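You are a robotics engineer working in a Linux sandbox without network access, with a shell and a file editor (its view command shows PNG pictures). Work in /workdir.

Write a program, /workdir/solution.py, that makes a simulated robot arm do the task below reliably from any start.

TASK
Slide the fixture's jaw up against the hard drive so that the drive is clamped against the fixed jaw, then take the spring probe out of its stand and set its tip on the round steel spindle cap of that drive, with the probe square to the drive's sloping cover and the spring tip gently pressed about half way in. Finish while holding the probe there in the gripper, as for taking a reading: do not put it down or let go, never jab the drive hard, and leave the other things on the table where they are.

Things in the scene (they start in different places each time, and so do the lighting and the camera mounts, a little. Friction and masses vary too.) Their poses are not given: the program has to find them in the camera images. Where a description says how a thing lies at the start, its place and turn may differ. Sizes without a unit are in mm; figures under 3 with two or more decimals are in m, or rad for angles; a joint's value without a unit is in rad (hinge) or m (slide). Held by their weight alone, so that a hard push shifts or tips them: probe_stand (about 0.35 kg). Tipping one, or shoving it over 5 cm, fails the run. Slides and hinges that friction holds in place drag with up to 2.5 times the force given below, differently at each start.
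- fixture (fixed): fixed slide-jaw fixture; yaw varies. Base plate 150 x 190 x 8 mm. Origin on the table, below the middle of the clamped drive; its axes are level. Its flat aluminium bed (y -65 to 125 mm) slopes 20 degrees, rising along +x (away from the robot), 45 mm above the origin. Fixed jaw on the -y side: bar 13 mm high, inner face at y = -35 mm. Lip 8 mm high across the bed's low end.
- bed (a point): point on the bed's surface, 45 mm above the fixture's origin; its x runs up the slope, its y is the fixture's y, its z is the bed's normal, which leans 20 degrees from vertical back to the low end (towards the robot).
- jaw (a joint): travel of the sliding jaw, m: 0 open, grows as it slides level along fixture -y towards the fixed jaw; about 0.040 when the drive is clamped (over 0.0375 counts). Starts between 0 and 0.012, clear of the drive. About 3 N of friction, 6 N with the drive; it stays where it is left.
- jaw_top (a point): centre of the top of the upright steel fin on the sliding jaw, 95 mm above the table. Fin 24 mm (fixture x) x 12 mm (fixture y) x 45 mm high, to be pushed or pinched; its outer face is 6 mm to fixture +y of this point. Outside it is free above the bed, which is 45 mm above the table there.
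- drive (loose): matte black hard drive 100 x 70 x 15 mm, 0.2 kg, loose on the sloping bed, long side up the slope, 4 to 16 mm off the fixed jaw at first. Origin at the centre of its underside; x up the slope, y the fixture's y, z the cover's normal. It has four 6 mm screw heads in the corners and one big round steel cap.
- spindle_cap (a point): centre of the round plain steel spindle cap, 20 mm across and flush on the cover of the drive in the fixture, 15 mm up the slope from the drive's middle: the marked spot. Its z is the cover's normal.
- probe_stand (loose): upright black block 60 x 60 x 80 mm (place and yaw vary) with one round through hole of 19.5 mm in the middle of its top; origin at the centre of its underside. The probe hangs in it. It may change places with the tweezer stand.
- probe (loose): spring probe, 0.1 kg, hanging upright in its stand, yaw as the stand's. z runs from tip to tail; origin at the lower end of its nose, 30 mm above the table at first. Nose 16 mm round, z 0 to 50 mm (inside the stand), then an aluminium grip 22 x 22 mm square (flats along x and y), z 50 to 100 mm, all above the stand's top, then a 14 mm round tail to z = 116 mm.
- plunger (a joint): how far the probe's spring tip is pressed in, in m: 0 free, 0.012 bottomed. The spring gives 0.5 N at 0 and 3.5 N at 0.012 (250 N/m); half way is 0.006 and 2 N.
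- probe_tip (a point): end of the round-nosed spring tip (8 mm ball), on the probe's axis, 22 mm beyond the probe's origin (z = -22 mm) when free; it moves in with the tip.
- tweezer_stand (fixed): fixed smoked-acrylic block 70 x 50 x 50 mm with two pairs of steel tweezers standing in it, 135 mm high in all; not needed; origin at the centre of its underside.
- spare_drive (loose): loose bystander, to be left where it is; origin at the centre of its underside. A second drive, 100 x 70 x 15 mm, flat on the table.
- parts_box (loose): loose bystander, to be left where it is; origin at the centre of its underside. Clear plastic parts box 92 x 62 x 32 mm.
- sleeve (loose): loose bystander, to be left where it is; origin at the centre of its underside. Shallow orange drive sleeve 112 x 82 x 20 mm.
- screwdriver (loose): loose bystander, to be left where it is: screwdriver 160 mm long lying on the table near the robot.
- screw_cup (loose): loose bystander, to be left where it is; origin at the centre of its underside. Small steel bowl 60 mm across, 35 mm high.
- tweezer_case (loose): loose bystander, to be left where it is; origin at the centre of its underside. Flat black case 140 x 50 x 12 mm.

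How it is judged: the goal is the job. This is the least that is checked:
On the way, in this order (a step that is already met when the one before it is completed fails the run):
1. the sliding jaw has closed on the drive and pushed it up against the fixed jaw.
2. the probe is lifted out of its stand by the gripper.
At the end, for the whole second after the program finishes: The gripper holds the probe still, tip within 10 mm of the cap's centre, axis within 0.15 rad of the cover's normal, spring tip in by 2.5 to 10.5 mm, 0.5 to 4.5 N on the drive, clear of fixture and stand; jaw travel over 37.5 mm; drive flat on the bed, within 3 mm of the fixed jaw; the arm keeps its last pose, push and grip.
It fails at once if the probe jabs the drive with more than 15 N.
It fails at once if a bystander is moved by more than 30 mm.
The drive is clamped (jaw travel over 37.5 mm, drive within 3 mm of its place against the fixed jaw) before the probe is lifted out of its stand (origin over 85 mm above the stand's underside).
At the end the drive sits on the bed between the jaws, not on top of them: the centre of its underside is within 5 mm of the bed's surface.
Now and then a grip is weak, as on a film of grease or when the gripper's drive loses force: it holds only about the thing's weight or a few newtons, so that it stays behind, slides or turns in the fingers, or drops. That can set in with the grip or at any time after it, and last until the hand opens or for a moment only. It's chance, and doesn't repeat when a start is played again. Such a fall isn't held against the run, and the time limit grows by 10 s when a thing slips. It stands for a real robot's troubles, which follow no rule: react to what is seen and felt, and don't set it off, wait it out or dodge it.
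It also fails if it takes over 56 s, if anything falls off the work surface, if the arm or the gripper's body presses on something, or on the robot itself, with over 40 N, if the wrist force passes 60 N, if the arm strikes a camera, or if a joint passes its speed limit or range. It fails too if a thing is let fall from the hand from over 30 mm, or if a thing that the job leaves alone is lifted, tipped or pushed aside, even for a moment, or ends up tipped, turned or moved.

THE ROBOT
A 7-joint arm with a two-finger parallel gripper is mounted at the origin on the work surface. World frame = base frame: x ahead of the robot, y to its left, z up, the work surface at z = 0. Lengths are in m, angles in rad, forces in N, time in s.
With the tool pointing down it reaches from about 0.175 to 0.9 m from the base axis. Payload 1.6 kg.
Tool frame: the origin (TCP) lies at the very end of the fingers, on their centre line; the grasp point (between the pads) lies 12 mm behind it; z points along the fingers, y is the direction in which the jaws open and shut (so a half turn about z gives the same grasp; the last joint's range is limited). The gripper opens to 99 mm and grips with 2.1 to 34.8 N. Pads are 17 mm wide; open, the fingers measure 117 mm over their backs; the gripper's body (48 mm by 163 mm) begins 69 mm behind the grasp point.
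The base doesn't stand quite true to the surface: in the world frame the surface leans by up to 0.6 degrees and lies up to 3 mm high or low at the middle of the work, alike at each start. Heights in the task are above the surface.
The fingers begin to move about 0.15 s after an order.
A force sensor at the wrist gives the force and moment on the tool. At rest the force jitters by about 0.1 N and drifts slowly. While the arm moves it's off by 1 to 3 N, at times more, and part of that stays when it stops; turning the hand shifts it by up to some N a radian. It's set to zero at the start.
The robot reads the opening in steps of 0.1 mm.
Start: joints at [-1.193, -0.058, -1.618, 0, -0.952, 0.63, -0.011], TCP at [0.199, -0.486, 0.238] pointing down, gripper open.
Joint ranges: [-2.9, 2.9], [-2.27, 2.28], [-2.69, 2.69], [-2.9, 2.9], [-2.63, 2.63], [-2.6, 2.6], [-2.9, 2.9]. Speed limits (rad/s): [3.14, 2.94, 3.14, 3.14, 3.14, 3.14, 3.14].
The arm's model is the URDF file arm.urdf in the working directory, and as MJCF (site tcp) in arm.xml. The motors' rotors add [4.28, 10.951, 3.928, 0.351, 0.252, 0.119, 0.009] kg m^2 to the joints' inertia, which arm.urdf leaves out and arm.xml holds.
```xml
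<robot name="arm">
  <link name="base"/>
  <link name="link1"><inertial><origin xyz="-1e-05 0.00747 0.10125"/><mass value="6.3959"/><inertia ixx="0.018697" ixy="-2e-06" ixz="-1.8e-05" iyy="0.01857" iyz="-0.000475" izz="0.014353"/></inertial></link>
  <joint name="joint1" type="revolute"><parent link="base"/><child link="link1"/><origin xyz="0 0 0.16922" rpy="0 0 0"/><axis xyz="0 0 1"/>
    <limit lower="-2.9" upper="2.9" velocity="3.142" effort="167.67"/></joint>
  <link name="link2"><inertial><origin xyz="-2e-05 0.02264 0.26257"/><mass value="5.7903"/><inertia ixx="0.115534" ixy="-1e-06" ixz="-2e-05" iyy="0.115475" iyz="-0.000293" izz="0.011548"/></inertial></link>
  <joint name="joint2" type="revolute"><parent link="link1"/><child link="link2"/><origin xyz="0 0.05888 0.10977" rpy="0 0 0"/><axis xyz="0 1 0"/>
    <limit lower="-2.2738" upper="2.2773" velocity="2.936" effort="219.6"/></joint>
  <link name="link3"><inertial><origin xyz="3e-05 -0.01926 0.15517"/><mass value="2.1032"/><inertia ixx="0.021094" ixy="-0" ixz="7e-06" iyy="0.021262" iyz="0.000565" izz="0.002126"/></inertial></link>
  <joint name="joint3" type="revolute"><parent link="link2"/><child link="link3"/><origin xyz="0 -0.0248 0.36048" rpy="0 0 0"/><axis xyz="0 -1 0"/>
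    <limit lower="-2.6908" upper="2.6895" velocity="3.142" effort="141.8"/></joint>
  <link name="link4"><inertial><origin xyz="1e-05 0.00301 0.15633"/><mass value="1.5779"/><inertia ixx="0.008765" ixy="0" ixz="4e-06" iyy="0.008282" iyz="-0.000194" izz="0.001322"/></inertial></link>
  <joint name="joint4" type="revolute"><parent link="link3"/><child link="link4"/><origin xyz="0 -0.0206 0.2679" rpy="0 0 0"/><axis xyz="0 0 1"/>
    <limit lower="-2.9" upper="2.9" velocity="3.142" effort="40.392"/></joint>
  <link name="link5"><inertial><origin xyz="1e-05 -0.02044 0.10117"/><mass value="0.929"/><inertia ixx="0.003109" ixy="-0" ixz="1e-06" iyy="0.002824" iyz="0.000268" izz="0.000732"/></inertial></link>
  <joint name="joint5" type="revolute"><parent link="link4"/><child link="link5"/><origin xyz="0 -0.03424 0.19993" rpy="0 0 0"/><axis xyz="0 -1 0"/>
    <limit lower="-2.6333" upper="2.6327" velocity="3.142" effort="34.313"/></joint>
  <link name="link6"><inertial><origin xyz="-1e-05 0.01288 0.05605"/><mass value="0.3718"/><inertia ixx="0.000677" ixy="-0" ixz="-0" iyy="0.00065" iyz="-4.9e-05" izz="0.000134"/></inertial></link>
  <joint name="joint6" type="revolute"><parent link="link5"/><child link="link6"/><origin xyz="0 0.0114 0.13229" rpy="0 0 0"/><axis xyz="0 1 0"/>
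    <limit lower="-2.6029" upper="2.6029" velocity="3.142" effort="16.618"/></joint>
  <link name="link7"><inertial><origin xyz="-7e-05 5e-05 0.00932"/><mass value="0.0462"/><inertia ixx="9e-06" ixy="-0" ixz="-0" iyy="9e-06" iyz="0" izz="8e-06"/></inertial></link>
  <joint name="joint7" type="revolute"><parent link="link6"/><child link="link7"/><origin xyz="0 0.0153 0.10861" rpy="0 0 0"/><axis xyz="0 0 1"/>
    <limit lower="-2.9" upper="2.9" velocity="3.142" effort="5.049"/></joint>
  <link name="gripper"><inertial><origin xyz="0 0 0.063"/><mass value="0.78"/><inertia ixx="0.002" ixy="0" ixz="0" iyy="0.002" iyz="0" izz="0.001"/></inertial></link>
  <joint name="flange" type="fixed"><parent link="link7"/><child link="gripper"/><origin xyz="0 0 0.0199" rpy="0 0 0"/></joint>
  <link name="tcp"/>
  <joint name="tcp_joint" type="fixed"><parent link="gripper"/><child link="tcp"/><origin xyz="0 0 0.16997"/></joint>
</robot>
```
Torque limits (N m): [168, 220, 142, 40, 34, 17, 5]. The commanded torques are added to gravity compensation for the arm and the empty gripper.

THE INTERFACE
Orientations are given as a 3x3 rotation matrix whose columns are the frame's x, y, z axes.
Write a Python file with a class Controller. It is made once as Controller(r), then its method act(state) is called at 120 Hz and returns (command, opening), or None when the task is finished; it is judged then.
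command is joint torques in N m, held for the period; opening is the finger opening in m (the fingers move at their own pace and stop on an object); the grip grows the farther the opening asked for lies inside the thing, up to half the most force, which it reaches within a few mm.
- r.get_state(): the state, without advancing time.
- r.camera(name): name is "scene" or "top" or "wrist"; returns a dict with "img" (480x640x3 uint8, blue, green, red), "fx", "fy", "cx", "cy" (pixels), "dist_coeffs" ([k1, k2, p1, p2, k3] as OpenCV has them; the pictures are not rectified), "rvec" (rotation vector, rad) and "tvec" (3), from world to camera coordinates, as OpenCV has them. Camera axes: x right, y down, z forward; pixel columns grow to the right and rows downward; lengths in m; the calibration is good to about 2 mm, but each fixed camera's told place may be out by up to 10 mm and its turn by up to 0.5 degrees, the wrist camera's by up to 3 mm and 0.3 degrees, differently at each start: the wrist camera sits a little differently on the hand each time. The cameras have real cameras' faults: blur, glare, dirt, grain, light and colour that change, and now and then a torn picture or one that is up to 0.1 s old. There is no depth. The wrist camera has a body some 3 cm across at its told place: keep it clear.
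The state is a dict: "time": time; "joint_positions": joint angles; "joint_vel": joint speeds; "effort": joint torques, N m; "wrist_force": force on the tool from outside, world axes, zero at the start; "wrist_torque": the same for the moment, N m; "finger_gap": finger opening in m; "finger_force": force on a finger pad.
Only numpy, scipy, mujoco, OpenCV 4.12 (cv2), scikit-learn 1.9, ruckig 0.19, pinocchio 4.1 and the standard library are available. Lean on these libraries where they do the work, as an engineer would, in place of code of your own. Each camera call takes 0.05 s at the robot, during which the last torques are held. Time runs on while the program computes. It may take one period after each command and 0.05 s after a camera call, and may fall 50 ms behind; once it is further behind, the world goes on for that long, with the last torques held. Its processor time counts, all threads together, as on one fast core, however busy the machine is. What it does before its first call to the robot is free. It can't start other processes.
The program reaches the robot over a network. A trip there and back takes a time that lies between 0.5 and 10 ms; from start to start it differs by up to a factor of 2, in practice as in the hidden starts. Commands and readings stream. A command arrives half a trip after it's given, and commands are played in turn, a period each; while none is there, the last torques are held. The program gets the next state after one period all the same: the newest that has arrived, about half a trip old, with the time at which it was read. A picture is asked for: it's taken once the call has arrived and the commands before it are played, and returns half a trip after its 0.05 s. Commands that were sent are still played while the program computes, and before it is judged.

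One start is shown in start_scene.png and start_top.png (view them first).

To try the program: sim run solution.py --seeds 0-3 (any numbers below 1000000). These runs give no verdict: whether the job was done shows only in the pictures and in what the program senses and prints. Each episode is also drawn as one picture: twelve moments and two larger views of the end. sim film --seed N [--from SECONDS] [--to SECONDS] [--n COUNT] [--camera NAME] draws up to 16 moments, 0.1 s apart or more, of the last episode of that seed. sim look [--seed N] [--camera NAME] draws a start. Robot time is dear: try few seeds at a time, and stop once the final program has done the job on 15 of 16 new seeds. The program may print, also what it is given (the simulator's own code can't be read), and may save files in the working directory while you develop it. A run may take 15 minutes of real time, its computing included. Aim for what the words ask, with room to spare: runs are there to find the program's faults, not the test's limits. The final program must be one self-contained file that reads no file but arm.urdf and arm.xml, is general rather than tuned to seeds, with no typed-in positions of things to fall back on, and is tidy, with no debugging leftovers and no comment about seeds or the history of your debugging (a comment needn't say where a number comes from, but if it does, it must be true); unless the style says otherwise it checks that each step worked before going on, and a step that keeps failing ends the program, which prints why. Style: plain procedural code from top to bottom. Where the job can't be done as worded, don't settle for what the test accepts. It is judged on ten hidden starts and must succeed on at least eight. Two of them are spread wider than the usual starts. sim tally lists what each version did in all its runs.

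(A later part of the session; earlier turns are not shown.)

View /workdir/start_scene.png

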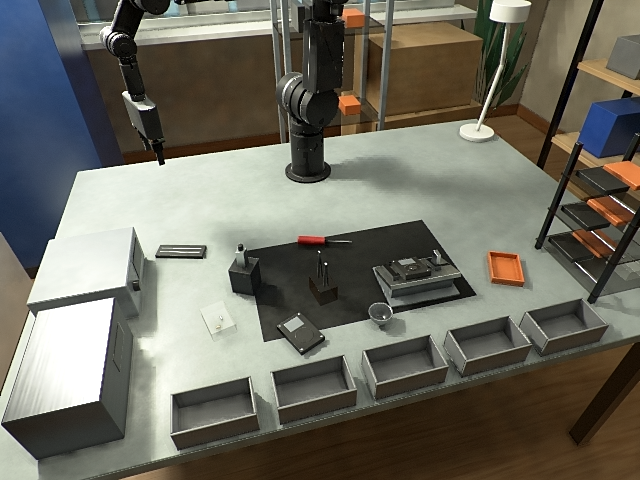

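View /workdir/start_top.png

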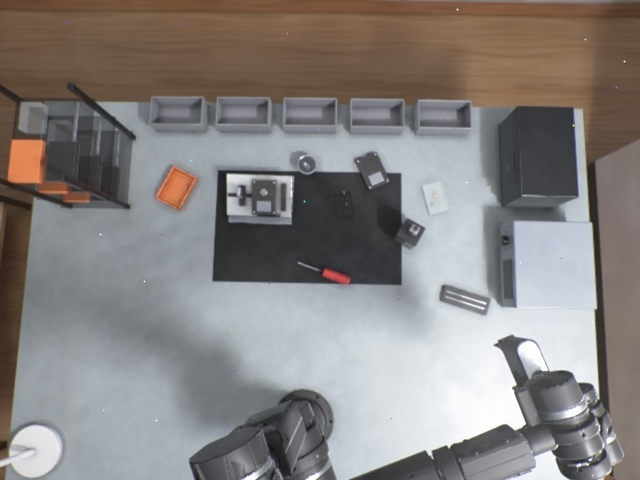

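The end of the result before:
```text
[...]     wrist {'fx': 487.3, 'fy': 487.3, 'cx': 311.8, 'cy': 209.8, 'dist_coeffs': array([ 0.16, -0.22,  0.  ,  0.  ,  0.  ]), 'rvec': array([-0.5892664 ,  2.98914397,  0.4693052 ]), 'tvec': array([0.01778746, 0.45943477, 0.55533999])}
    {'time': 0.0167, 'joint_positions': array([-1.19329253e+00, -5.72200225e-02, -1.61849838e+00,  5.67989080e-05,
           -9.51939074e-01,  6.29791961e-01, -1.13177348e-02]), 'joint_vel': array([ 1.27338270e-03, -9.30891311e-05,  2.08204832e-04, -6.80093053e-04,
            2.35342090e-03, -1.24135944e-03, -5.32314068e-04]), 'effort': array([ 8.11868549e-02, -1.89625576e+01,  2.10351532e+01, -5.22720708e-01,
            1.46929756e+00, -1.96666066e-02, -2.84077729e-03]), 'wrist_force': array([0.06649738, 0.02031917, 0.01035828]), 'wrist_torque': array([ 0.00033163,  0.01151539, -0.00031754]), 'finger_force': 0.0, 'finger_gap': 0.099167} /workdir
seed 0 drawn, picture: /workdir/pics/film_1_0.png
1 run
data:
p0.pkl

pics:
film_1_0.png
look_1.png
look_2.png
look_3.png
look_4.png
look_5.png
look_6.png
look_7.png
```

```bash
cd /workdir; cat > dev/a.py <<'E'
import pickle,numpy as np,cv2,mujoco
np.set_printoptions(precision=4,suppress=True)
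c,st=pickle.load(open('data/p0.pkl','rb'))
m=mujoco.MjModel.from_xml_path('arm.xml');d=mujoco.MjData(m)
d.qpos[:]=st['joint_positions'];mujoco.mj_forward(m,d)
p=d.site_xpos[0];R=d.site_xmat[0].reshape(3,3);print(p,R,d.qfrc_bias)
for k in c:
    Rc=cv2.Rodrigues(c[k]['rvec'])[0];pos=-Rc.T@c[k]['tvec'];print(k,pos,'\n',Rc.T)
print(R.T@(pos-p),'\n',R.T@Rc.T)
cv2.imwrite('m.png',np.hstack([c['wrist']['img'],cv2.resize(c['top']['img'][140:300,200:440],(720,480),interpolation=cv2.INTER_CUBIC)]))
E
python3 dev/a.py
```

View /workdir/m.png

View /workdir/pics/film_1_0.png

```text
[ 0.1989 -0.4854  0.2378] [[-0.3791  0.9254 -0.0005]
 [ 0.9254  0.3791  0.0013]
 [ 0.0014  0.0001 -1.    ]] [  0.     -18.9538  20.9825  -0.5489   1.4535   0.0024  -0.    ]
scene [ 1.3513 -0.3053  0.865 ] 
 [[ 0.2825  0.6366 -0.7176]
 [ 0.9593 -0.1836  0.2147]
 [ 0.0049 -0.749  -0.6625]]
top [ 0.3742 -0.0642  1.2747] 
 [[-0.0102 -0.9926  0.1212]
 [-0.9999  0.0098 -0.0033]
 [ 0.0021 -0.1212 -0.9926]]
wrist [ 0.2466 -0.5554  0.388 ] 
 [[-0.9252 -0.3614 -0.1153]
 [-0.3794  0.8807  0.2837]
 [-0.001   0.3063 -0.9519]]
[-0.0827  0.0176 -0.1502] 
 [[-0.0003  0.9524  0.3049]
 [-1.     -0.0006  0.0008]
 [ 0.0009 -0.3049  0.9524]]
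```

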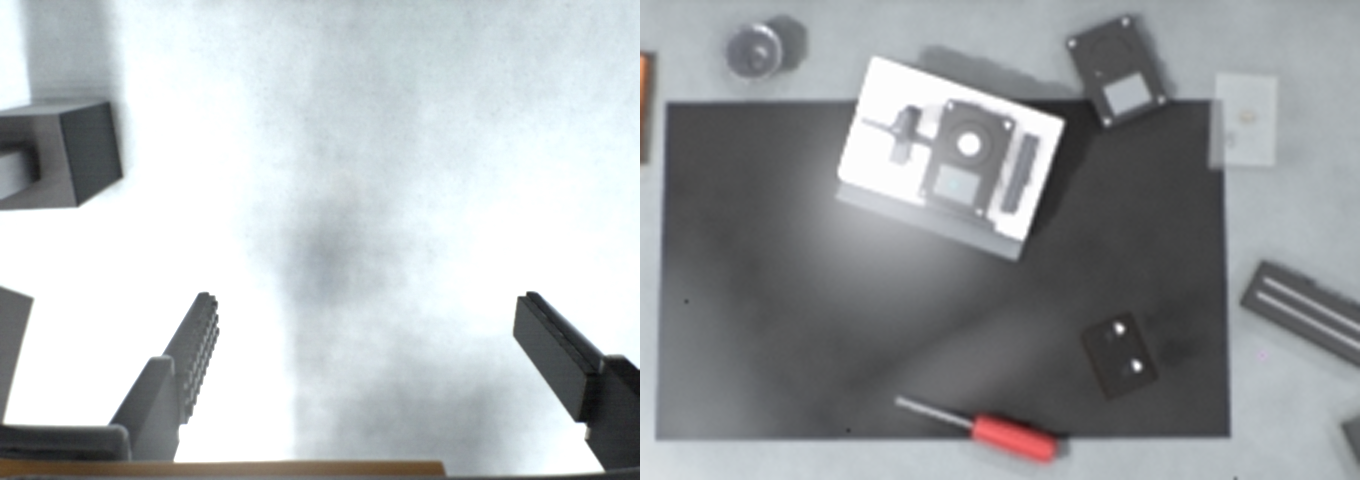

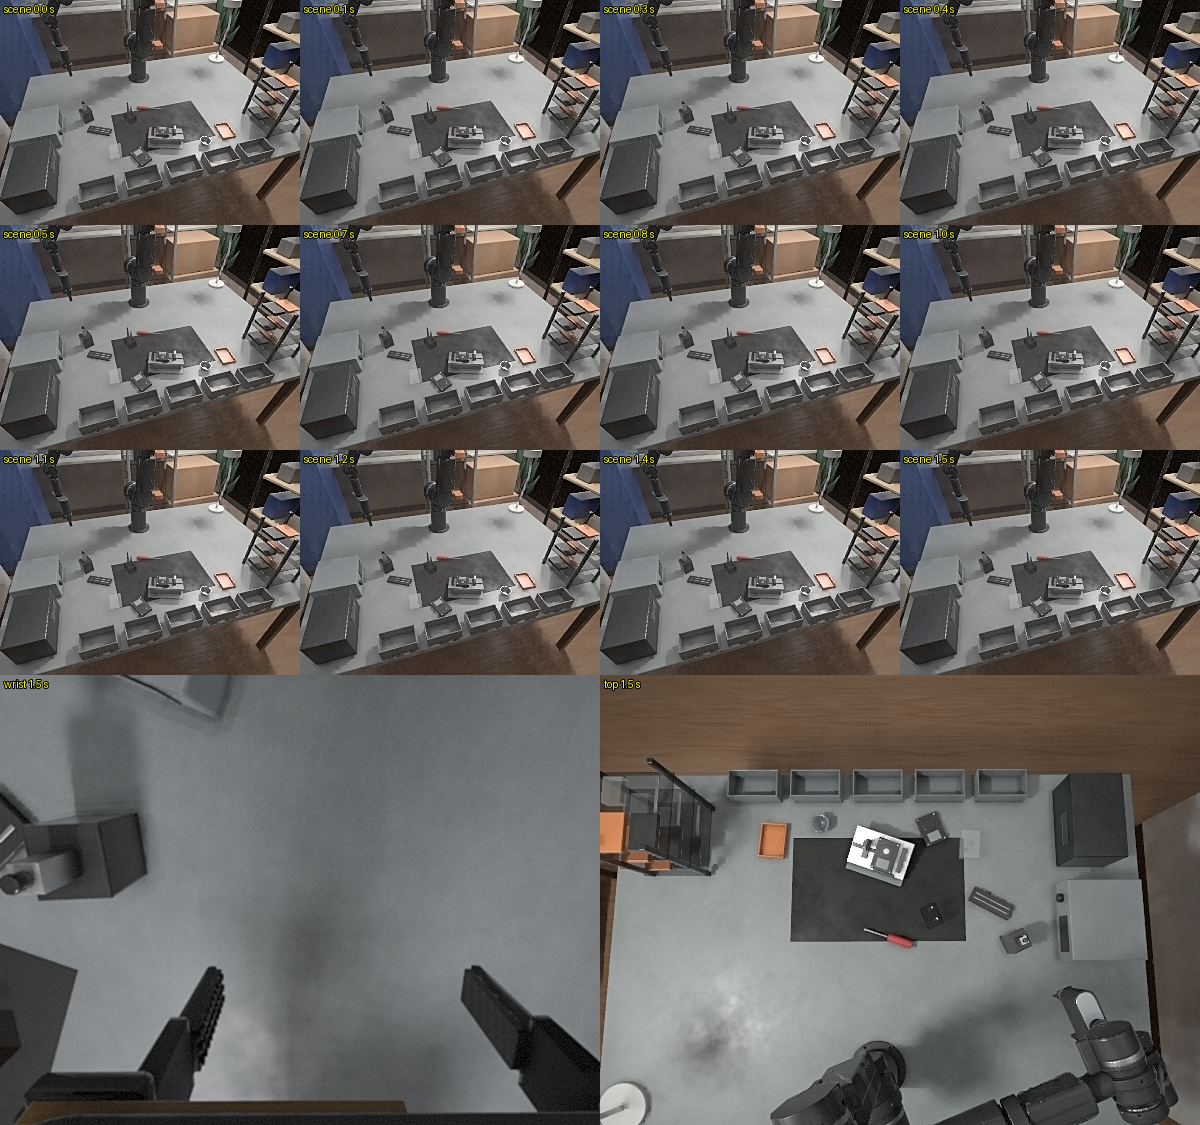

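```bash
cd /workdir; cat > dev/motion.py <<'E'
from types import SimpleNamespace
import cv2, mujoco, numpy as np
from scipy.spatial.transform import Rotation
DT=1/120
MODEL=mujoco.MjModel.from_xml_path('arm.xml'); MODEL.opt.gravity[:]=0
DATA=mujoco.MjData(MODEL)
arm=SimpleNamespace(log=[])
def rot(v): return cv2.Rodrigues(np.asarray(v,float))[0]
def rotvec(R): return Rotation.from_matrix(R).as_rotvec()
def fk(q):
    DATA.qpos[:]=q; mujoco.mj_kinematics(MODEL,DATA); mujoco.mj_comPos(MODEL,DATA)
    J=np.zeros((6,7)); mujoco.mj_jacSite(MODEL,DATA,J[:3],J[3:],0)
    return DATA.site_xpos[0].copy(),DATA.site_xmat[0].reshape(3,3).copy(),J
REST=np.array([0,-0.058,-1.618,0,-0.952,0.63,0])
def ik(p,R,q,n=40,pull=0.2):
    q=q.copy()
    for _ in range(n):
        p0,R0,J=fk(q); e=np.r_[p-p0,rotvec(R@R0.T)]
        Ji=J.T@np.linalg.inv(J@J.T+1e-5*np.eye(6))
        z=pull*(REST-q)*[0,1,1,1,1,1,0]
        dq=Ji@e+z-Ji@(J@z); q+=dq*min(1,0.3/max(abs(dq).max(),1e-9))
    return q
def down(yaw): return rot([0,0,yaw])@np.diag([-1.,1,-1])
W=np.array([22,22,22,25,25,25,30.])
def tick(q,v=np.zeros(7),a=np.zeros(7)):
    s=arm.state; arm.q=q
    e=q-s['joint_positions']; ed=v-s['joint_vel']
    arm.i+=e*DT
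    DATA.qpos[:]=s['joint_positions'];DATA.qvel[:]=v;mujoco.mj_forward(MODEL,DATA)
    tau=np.zeros(7); mujoco.mj_mulM(MODEL,DATA,tau,a+W*W*e+1.6*W*ed+W**3*0.2*arm.i)
    tau+=DATA.qfrc_bias
    arm.log.append(np.r_[s['time'],q,v,a,s['joint_positions'],s['joint_vel'],tau,s['wrist_force'],s['wrist_torque'],s['finger_gap'],s['finger_force']])
    arm.state=yield tau,arm.opening
def hold(T):
    for _ in range(int(T/DT)): yield from tick(arm.q)
def move(q1,T):
    q0=arm.q.copy();d=q1-q0
    for u in np.linspace(0,1,int(T/DT)):
        yield from tick(q0+d*(10*u**3-15*u**4+6*u**5),d*30*u*u*(1-u)**2/T,d*60*u*(1-u)*(1-2*u)/T/T)
E
cat dev/motion.py > dev/p1.py; cat >> dev/p1.py <<'E'
import pickle,time
def script(r):
    arm.state=yield
    arm.q=arm.state['joint_positions'].copy();arm.i=np.zeros(7);arm.opening=0.099
    pics=[]
    yield from hold(.1)
    pics+=[(r.camera('top'),arm.q),(r.camera('scene'),arm.q)]
    for p,y,T in [((.30,-.38,.22),-.8,1.2),((.30,-.38,.17),0,1.2),((.42,-.2,.35),-.2,1.2),((.58,0,.22),-.35,1.4),((.58,0,.15),-.35,1),((.58,0,.15),1.0,1.4),((.58,0,.15),-1.6,2)]:
        yield from move(ik(np.array(p),down(y),arm.q),T)
        yield from hold(.5)
        pics.append((r.camera('wrist'),arm.state['joint_positions']))
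    arm.opening=0
    yield from hold(1.5)
    pics.append((r.camera('wrist'),arm.state['joint_positions']))
    t=time.process_time()
    while time.process_time()-t<.6: pass
    yield from hold(.5)
    pickle.dump((pics,np.array(arm.log)),open('data/p1.pkl','wb'))
class Controller:
    def __init__(s,r): s.g=script(r);next(s.g)
    def act(s,st):
        try: return s.g.send(st)
        except StopIteration: return None
E
sim run dev/p1.py --seeds 0; python3 -c "import matplotlib" ; cat > dev/a.py <<'E'
import pickle,numpy as np,cv2
pics,L=pickle.load(open('data/p1.pkl','rb'))
I=[p[0]['img'] for p in pics[2:]]
cv2.imwrite('m.png',np.vstack([np.hstack(I[i:i+2]) for i in range(0,8,2)]))
E
python3 dev/a.py
```

View /workdir/m.png

```text
seed 0: ran (17.42 s, 0.62 s of it while the program computed)
  peaks (forces smoothed over 0.04 s; joint_speed as a share of its limit): {'wrist_N': 0.98, 'joint_speed': 0.79}
seed 0 drawn, picture: /workdir/pics/film_2_0.png
1 run
Traceback (most recent call last):
  File "<string>", line 1, in <module>
    import matplotlib
ModuleNotFoundError: No module named 'matplotlib'
```

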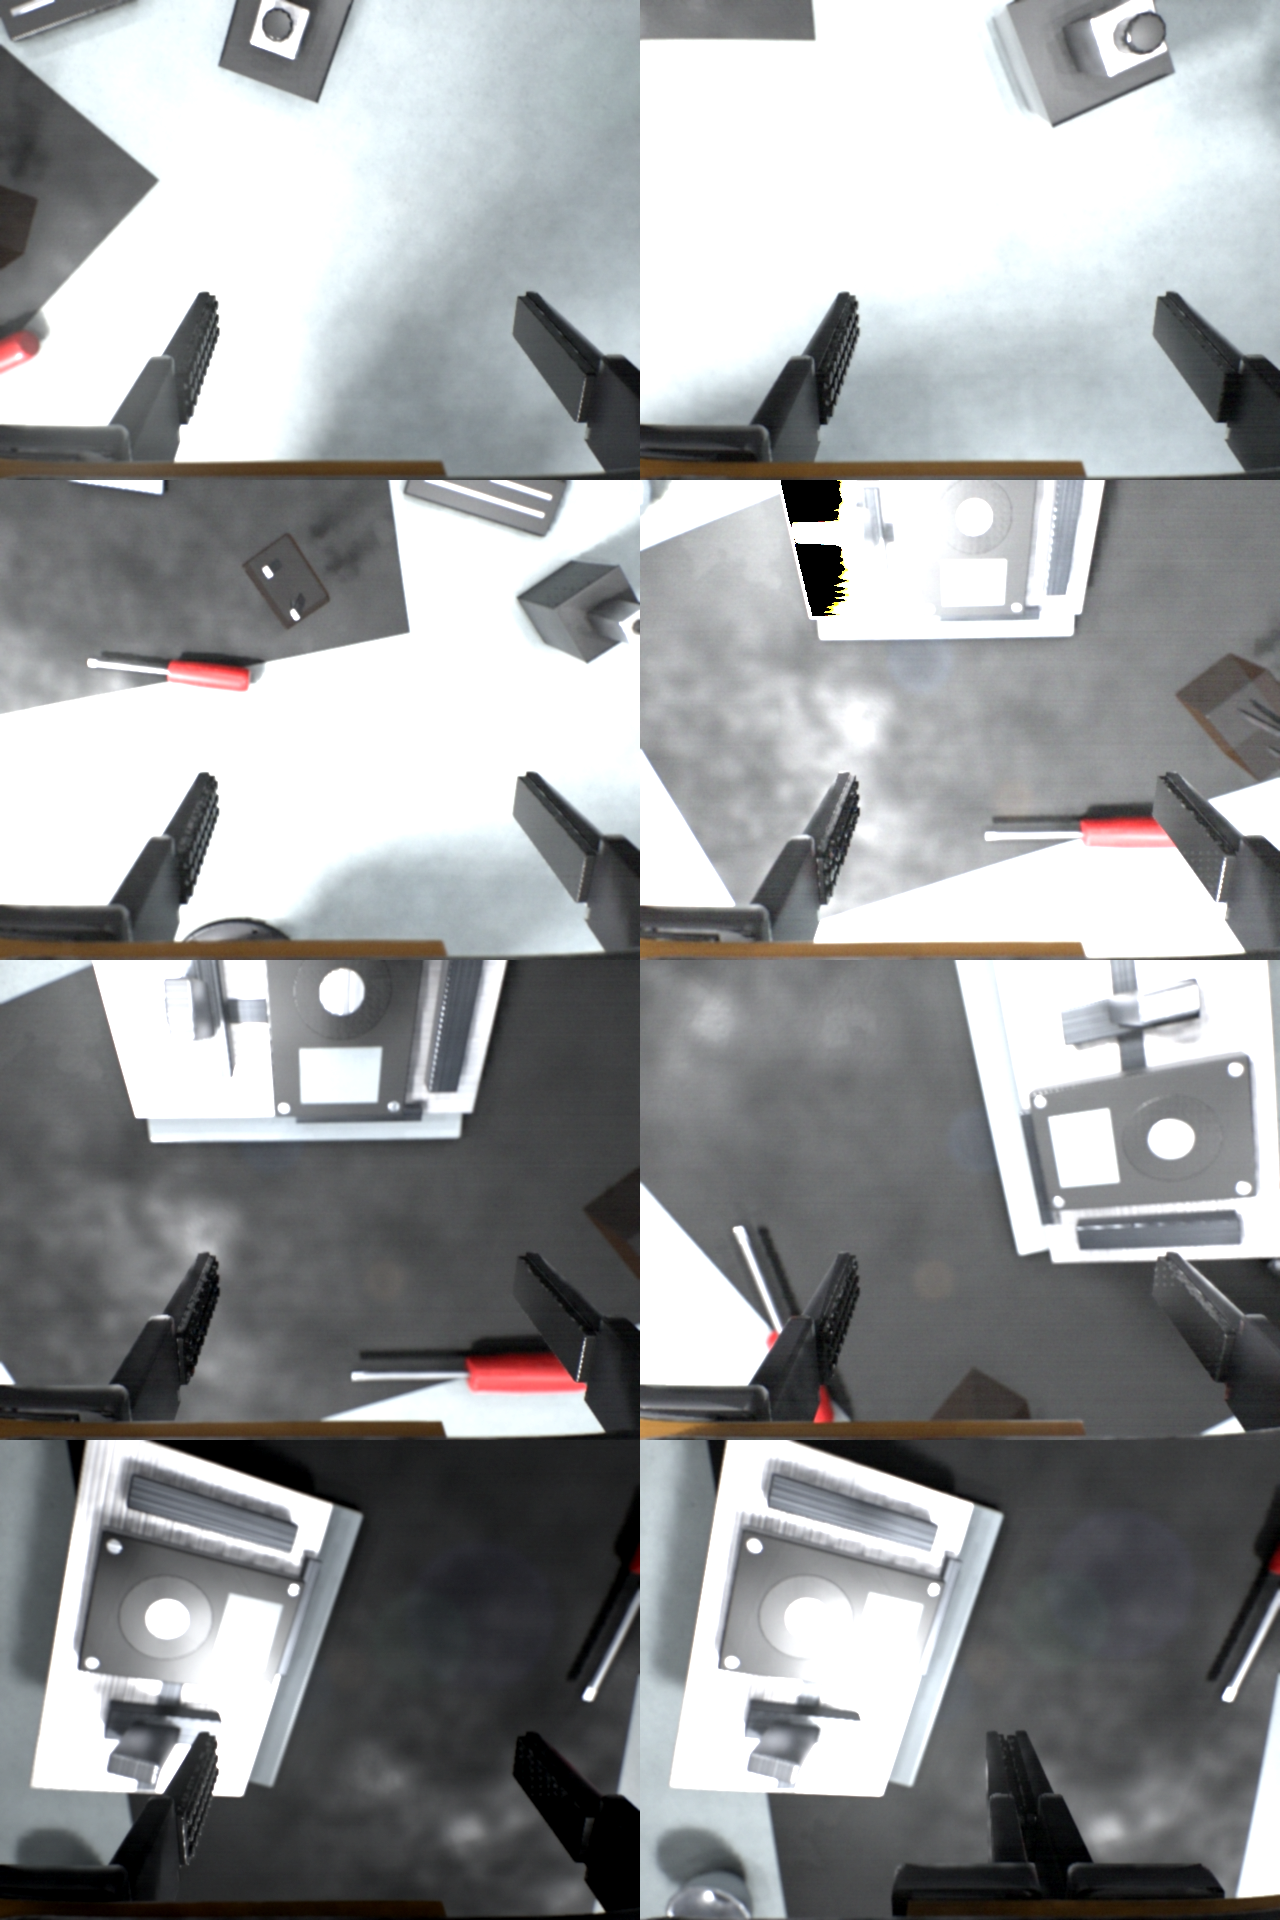

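```bash
cd /workdir; cat > dev/plot.py <<'E'
import numpy as np,cv2
def plot(t,series,fn,W=1500,H=200):
    out=[]
    cols=[(0,0,255),(0,150,0),(255,0,0),(0,160,200),(200,0,200),(200,160,0),(0,0,0)]
    for name,Y in series:
        Y=np.asarray(Y).reshape(len(t),-1);im=np.full((H,W,3),255,np.uint8);lo,hi=Y.min(),Y.max()+1e-9
        X=((t-t[0])/(t[-1]-t[0])*(W-1))
        step=1 if t[-1]-t[0]>5 else .2
        for s in np.arange(np.ceil(t[0]),t[-1],step):
            x=int((s-t[0])/(t[-1]-t[0])*(W-1));cv2.line(im,(x,0),(x,H),(225,225,225));cv2.putText(im,'%.1f'%s,(x,H-3),0,.35,(0,0,0))
        y0=int((hi)/(hi-lo)*(H-10)+5);cv2.line(im,(0,y0),(W,y0),(180,180,180))
        for k in range(Y.shape[1]):
            cv2.polylines(im,[np.c_[X,(hi-Y[:,k])/(hi-lo)*(H-10)+5].astype(np.int32)],False,cols[k%7])
        cv2.putText(im,'%s [%.4g, %.4g]'%(name,lo,hi),(5,15),0,.5,(0,0,0));im[-1]=0;out.append(im)
    cv2.imwrite(fn,np.vstack(out))
E
cat > dev/a.py <<'E'
import pickle,numpy as np,cv2,sys
sys.path.insert(0,'dev')
from motion import *
from plot import plot
np.set_printoptions(precision=4,suppress=True,linewidth=150)
pics,L=pickle.load(open('data/p1.pkl','rb'))
t=L[:,0];q,v,a,qm,vm,tau=[L[:,1+7*i:8+7*i] for i in range(6)];F=L[:,43:46]
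ep=np.array([fk(x)[0]-fk(y)[0] for x,y in zip(qm,q)])
res=[]
for i in range(len(t)):
    DATA.qpos[:]=qm[i];DATA.qvel[:]=v[i];mujoco.mj_forward(MODEL,DATA);x=np.zeros(7);mujoco.mj_mulM(MODEL,DATA,x,a[i]);res.append(tau[i]-x-DATA.qfrc_bias)
res=np.array(res)
for j in range(7):
    k=abs(v[:,j])>.03
    if k.sum()>10: print(j,np.linalg.lstsq(np.c_[np.sign(v[k,j]),v[k,j],a[k,j],np.ones(k.sum())],res[k,j],rcond=None)[0])
plot(t,[('v',v),('e',q-qm),('ep',ep),('res123',res[:,:3]),('res4567',res[:,3:]),('F',F),('gap',L[:,49])],'m.png')
for c,q in pics[2:]:
    p,R,_=fk(q);Rc=cv2.Rodrigues(c['rvec'])[0];pos=-Rc.T@c['tvec'];print(R.T@(pos-p),rotvec(R.T@Rc.T))
print(np.unique(np.round(np.diff(t),4),return_counts=True))
E
python3 dev/a.py
```

View /workdir/m.png

```text
0 [1.0506 0.7112 0.0678 1.0506]
1 [1.5952 0.6263 0.0274 0.0281]
2 [1.4132 0.4635 0.1047 0.0207]
4 [ 0.3605  0.0528  0.0264 -0.0011]
5 [0.2263 0.0115 0.0108 0.01  ]
6 [ 0.0588  0.1472  0.0012 -0.001 ]
[-0.0827  0.0176 -0.1502] [-0.2439  0.2425 -1.5575]
[-0.0827  0.0176 -0.1502] [-0.2439  0.2425 -1.5575]
[-0.0827  0.0176 -0.1502] [-0.2439  0.2425 -1.5575]
[-0.0827  0.0176 -0.1502] [-0.2439  0.2425 -1.5575]
[-0.0827  0.0176 -0.1502] [-0.2439  0.2425 -1.5576]
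[-0.0826  0.0176 -0.1502] [-0.2439  0.2425 -1.5575]
[-0.0827  0.0176 -0.1502] [-0.2439  0.2425 -1.5576]
[-0.0827  0.0176 -0.1502] [-0.2439  0.2425 -1.5575]
(array([0.0083, 0.0084, 0.0583, 0.0584, 0.0667, 0.1083, 0.675 ]), array([1192,  598,    5,    1,    1,    1,    1]))
```

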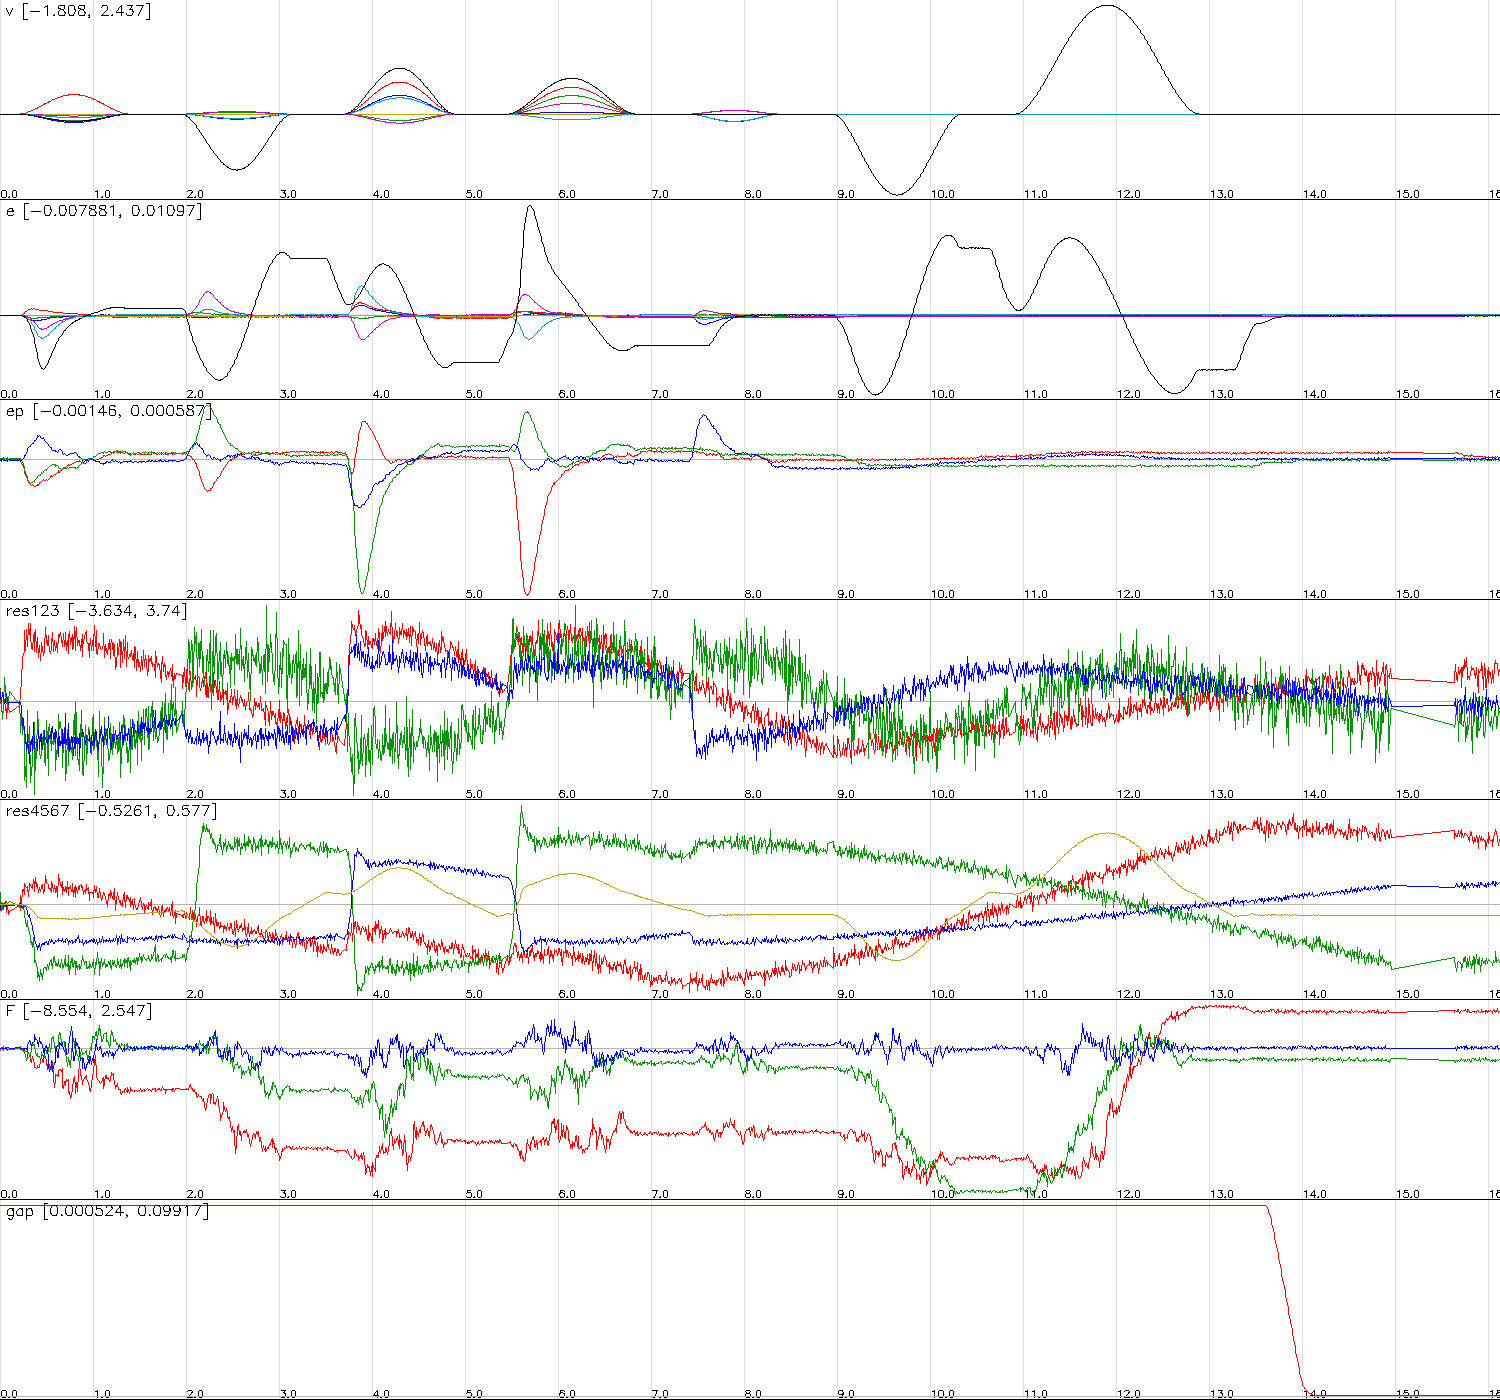

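```bash
cd /workdir; cat > dev/a.py <<'E'
import pickle,numpy as np,cv2,sys
pics,L=pickle.load(open('data/p1.pkl','rb'))
def crop(i,x0,y0,w,h,s=3):
    im=pics[i][0]['img'][y0:y0+h,x0:x0+w]
    im=cv2.resize(im,None,fx=s,fy=s,interpolation=cv2.INTER_CUBIC)
    return im
cv2.imwrite('m.png',crop(8,0,0,400,400));cv2.imwrite('m2.png',np.vstack([crop(7,280,0,360,330),cv2.resize(crop(6,80,0,440,200),None,fx=360/440,fy=360/440)]))
E
python3 dev/a.py
```

View /workdir/m.png

View /workdir/m2.png

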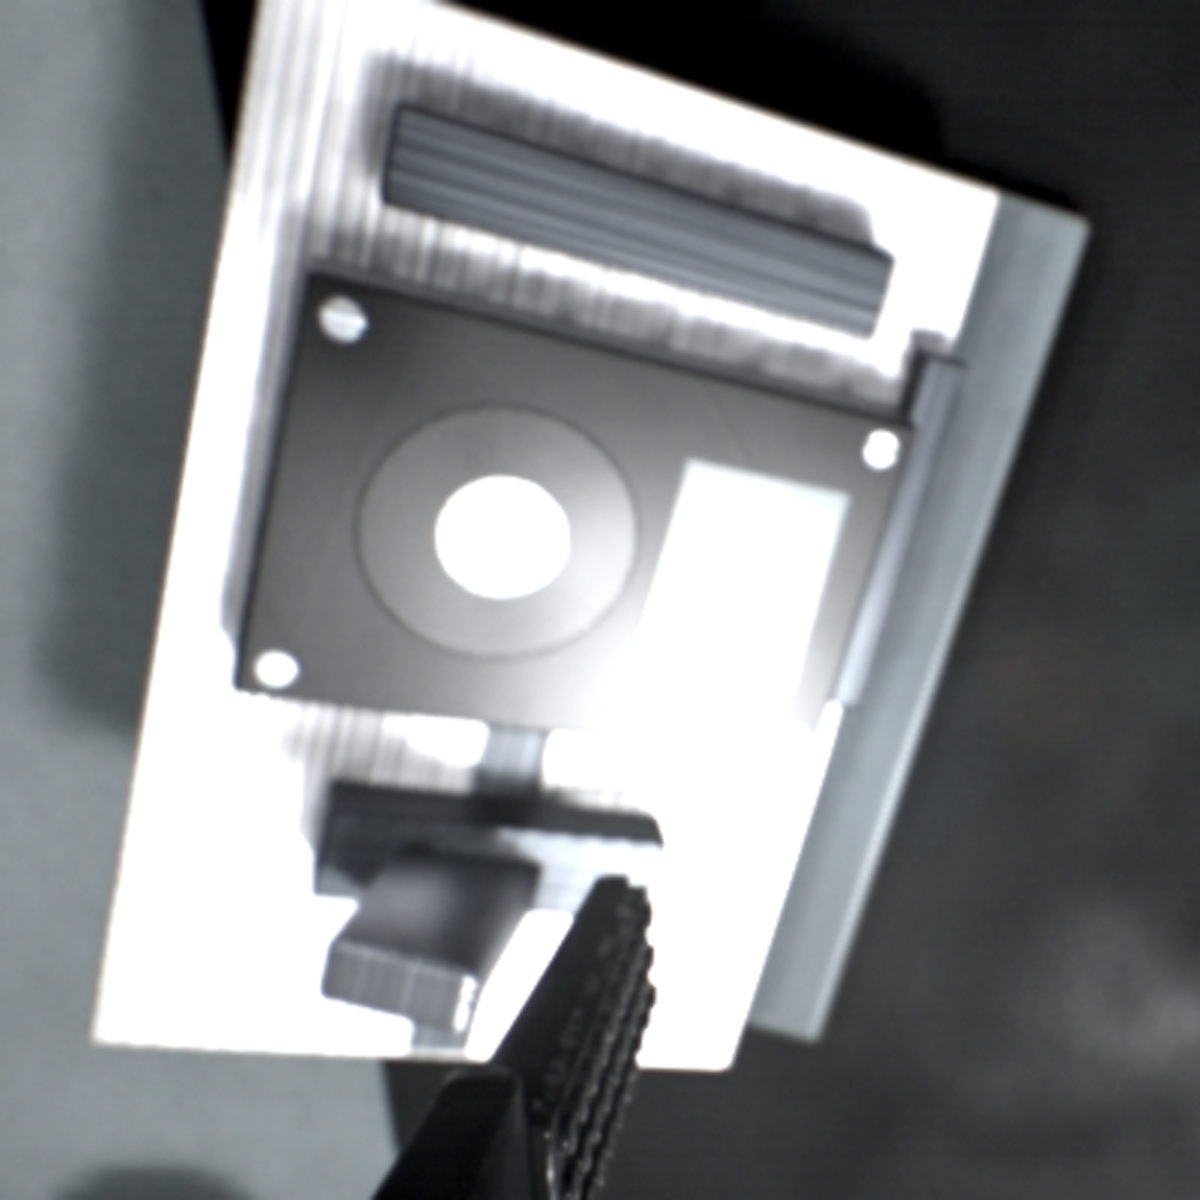

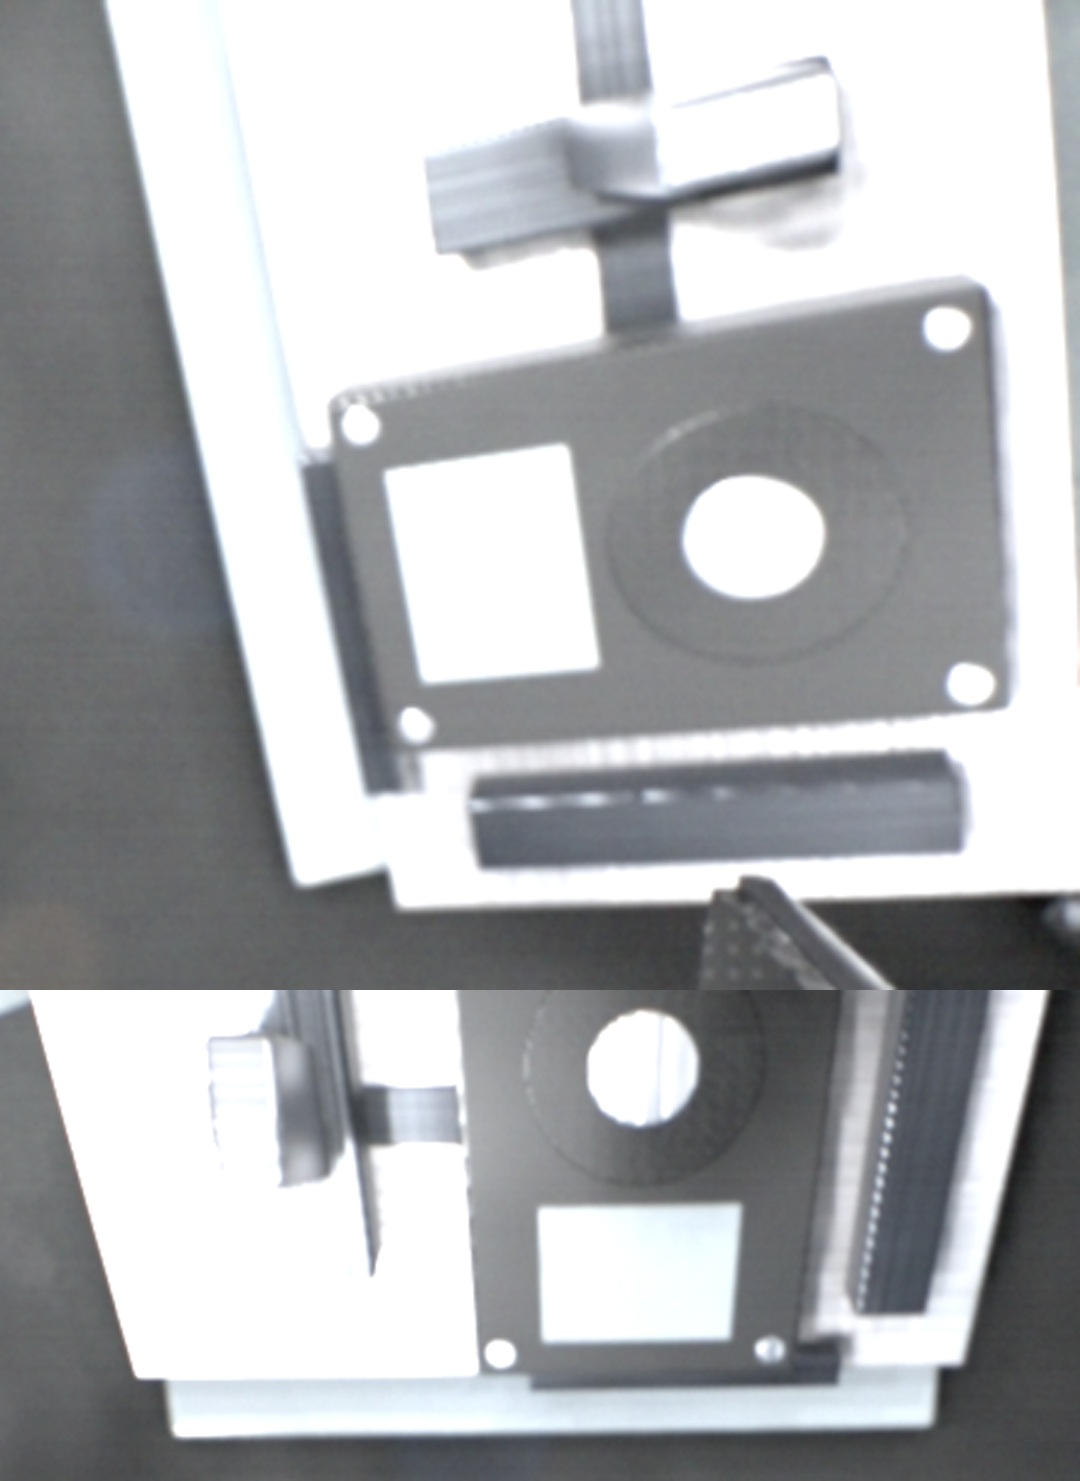

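```bash
cd /workdir; cat > dev/a.py <<'E'
import pickle,numpy as np,cv2,sys
sys.path.insert(0,'dev')
from motion import *
from scipy.optimize import least_squares
np.set_printoptions(precision=1,suppress=True,linewidth=150)
pics,L=pickle.load(open('data/p1.pkl','rb'))
A=lambda x,y:(8,(x+.5)/3-.5,(y+.5)/3-.5)
B=lambda x,y:(7,(x+.5)/3-.5+280,(y+.5)/3-.5)
s=3*360/440
C=lambda x,y:(6,(x+.5)/s-.5+80,(y-990+.5)/s-.5)
P={'cap':[A(503,537),B(753,537),C(643,1068)],
's+-':[A(343,319),B(970,683)],'s++':[A(276,668),B(946,328)],'s--':[A(881,450),B(416,724),C(769,1349)],'s-+':[B(360,425),C(500,1353)],
'lab+-':[A(688,461),B(600,666),C(742,1204)],'lab--':[A(849,494),B(423,684),C(731,1340)],'lab++':[B(568,444),C(538,1208)],'lab-+':[B(385,471),C(543,1342)],
'bed--':[A(1000,194),B(398,909),C(964,1364)],'bed-+':[A(732,1069),C(136,1378)],'bed++':[A(93,1043)],
'base--':[A(1090,220),B(298,886),C(934,1424)],'base-+':[A(820,1041),C(174,1437)],
'fj--top':[A(892,262),B(480,868),C(925,1313)],'fj+-top':[A(400,106),B(963,850)],'fj-+top':[A(872,335),B(472,803),C(862,1312)],'fj++top':[A(385,202),B(960,785)],
'fin++':[A(323,993),B(830,68),C(209,1039)],'fin+-':[A(332,938),B(838,152),C(270,1037)],'fin--':[A(478,975),B(668,196),C(280,1186)],
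'lip--':[A(965,361),B(368,795),C(838,1385)],'lip-+':[A(860,705),B(302,463),C(531,1388)],
'sj-+':[B(427,157)],'sj--':[B(438,252),C(372,1276),A(662,845)],'sj++':[A(316,892)],'sj+-':[A(322,822)],'rail':[C(400,1087)],'rail2':[C(400,1143)]}
def proj(i,X,off):
    c=pics[i][0];Rc=cv2.Rodrigues(c['rvec'])[0];Y=rot(off[3:])@(Rc@X+c['tvec'])+off[:3]
    K=np.array([[c['fx'],0,c['cx']],[0,c['fy'],c['cy']],[0,0,1]])
    return cv2.projectPoints(Y[None],np.zeros(3),np.zeros(3),K,c['dist_coeffs'])[0].ravel()
names=[k for k in P if len(P[k])>1]
def res(x):
    r=[x[:3]/.002,x[3:6]/.003]
    for j,k in enumerate(names):
        for i,u,v in P[k]: r.append(proj(i,x[6+3*j:9+3*j],x[:6])-[u,v])
    return np.concatenate(r)
x=least_squares(res,np.r_[np.zeros(6),np.tile([.65,0,.05],len(names))],loss='soft_l1').x
print(x[:6]*1000,np.abs(res(x)).mean())
X={k:x[6+3*j:9+3*j] for j,k in enumerate(names)}
d=X['bed-+']-X['bed--'];yaw=np.arctan2(d[1],d[0])-np.pi/2;print(yaw,np.linalg.norm(d),d*1000)
Rf=rot([0,0,yaw]);Rb=Rf@rot([0,-np.radians(20),0])
o=X['cap']-Rb@[.015,0,.015];o-=Rb[:,1]*(-.065-(Rb.T@(X['bed--']-o))[1]);print('bed origin',o*1000)
for k in X: print(k,'bed',Rb.T@(X[k]-o)*1000,'level',Rf.T@(X[k]-o)*1000+[0,0,45])
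for k,h in [('bed++',0),('sj-+',.013),('sj++',.013),('sj+-',.013),('rail',0),('rail2',0)]:
    i,u,v=P[k][0];print(k,least_squares(lambda z:proj(i,o+Rb@[z[0],z[1],h],x[:6])-[u,v],[0,0]).x*1000)
E
python3 dev/a.py
```

```text
[-0.2  0.   0.  -0.6 -0.8 -0.2] 0.2876518505277637
-0.32945933732424604 0.18680786781234698 [ 60.4 176.7  -2.4]
bed origin [655.5 -32.7  48.4]
cap bed [15.  9. 15.] level [ 9.   9.  64.2]
s+- bed [ 43.1 -19.5  14.7] level [ 35.5 -19.5  73.6]
s++ bed [43.4 37.3 14.7] level [35.8 37.3 73.7]
s-- bed [-43.2 -18.9  15.1] level [-45.7 -18.9  44.4]
s-+ bed [-42.9  37.9  15. ] level [-45.4  37.9  44.5]
lab+- bed [-10.4 -10.3  16.6] level [-15.4 -10.3  57. ]
lab-- bed [-39.9 -10.5  16.5] level [-43.1 -10.5  46.9]
lab++ bed [-10.3  28.9  15.8] level [-15.1  28.9  56.3]
lab-+ bed [-40.3  29.   14.9] level [-42.9  29.   45.2]
bed-- bed [-56.4 -65.    1.9] level [-53.6 -65.   27.5]
bed-+ bed [-57.2 121.8  -0.4] level [-53.6 121.8  25. ]
base-- bed [-80.  -65.3  -9.3] level [-72.  -65.3   8.9]
base-+ bed [-79.4 120.5  -9.4] level [-71.4 120.5   9. ]
fj--top bed [-36.5 -49.9  13.7] level [-39.  -49.9  45.4]
fj+-top bed [ 40.6 -50.7  12. ] level [ 34.1 -50.7  70.2]
fj-+top bed [-36.6 -37.4  12.4] level [-38.6 -37.4  44.1]
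fj++top bed [ 40.5 -37.4  14.6] level [ 33.1 -37.4  72.5]
fin++ bed [29.1 78.3 41.5] level [13.1 78.3 93.9]
fin+- bed [29.4 68.2 42. ] level [13.2 68.2 94.5]
fin-- bed [ 8.9 68.3 50. ] level [-8.7 68.3 95. ]
lip-- bed [-56.6 -36.3   8. ] level [-56.  -36.3  33.1]
lip-+ bed [-55.9  31.7   8.7] level [-55.5  31.7  34. ]
sj-- bed [-25.7  63.3  12.8] level [-28.5  63.3  48.2]
bed++ [ 61.  120.1]
sj-+ [-25.4  78.1]
sj++ [31.  78.3]
sj+- [32.4 64.8]
rail [ 7.5 55.1]
rail2 [-3.3 56.3]
```

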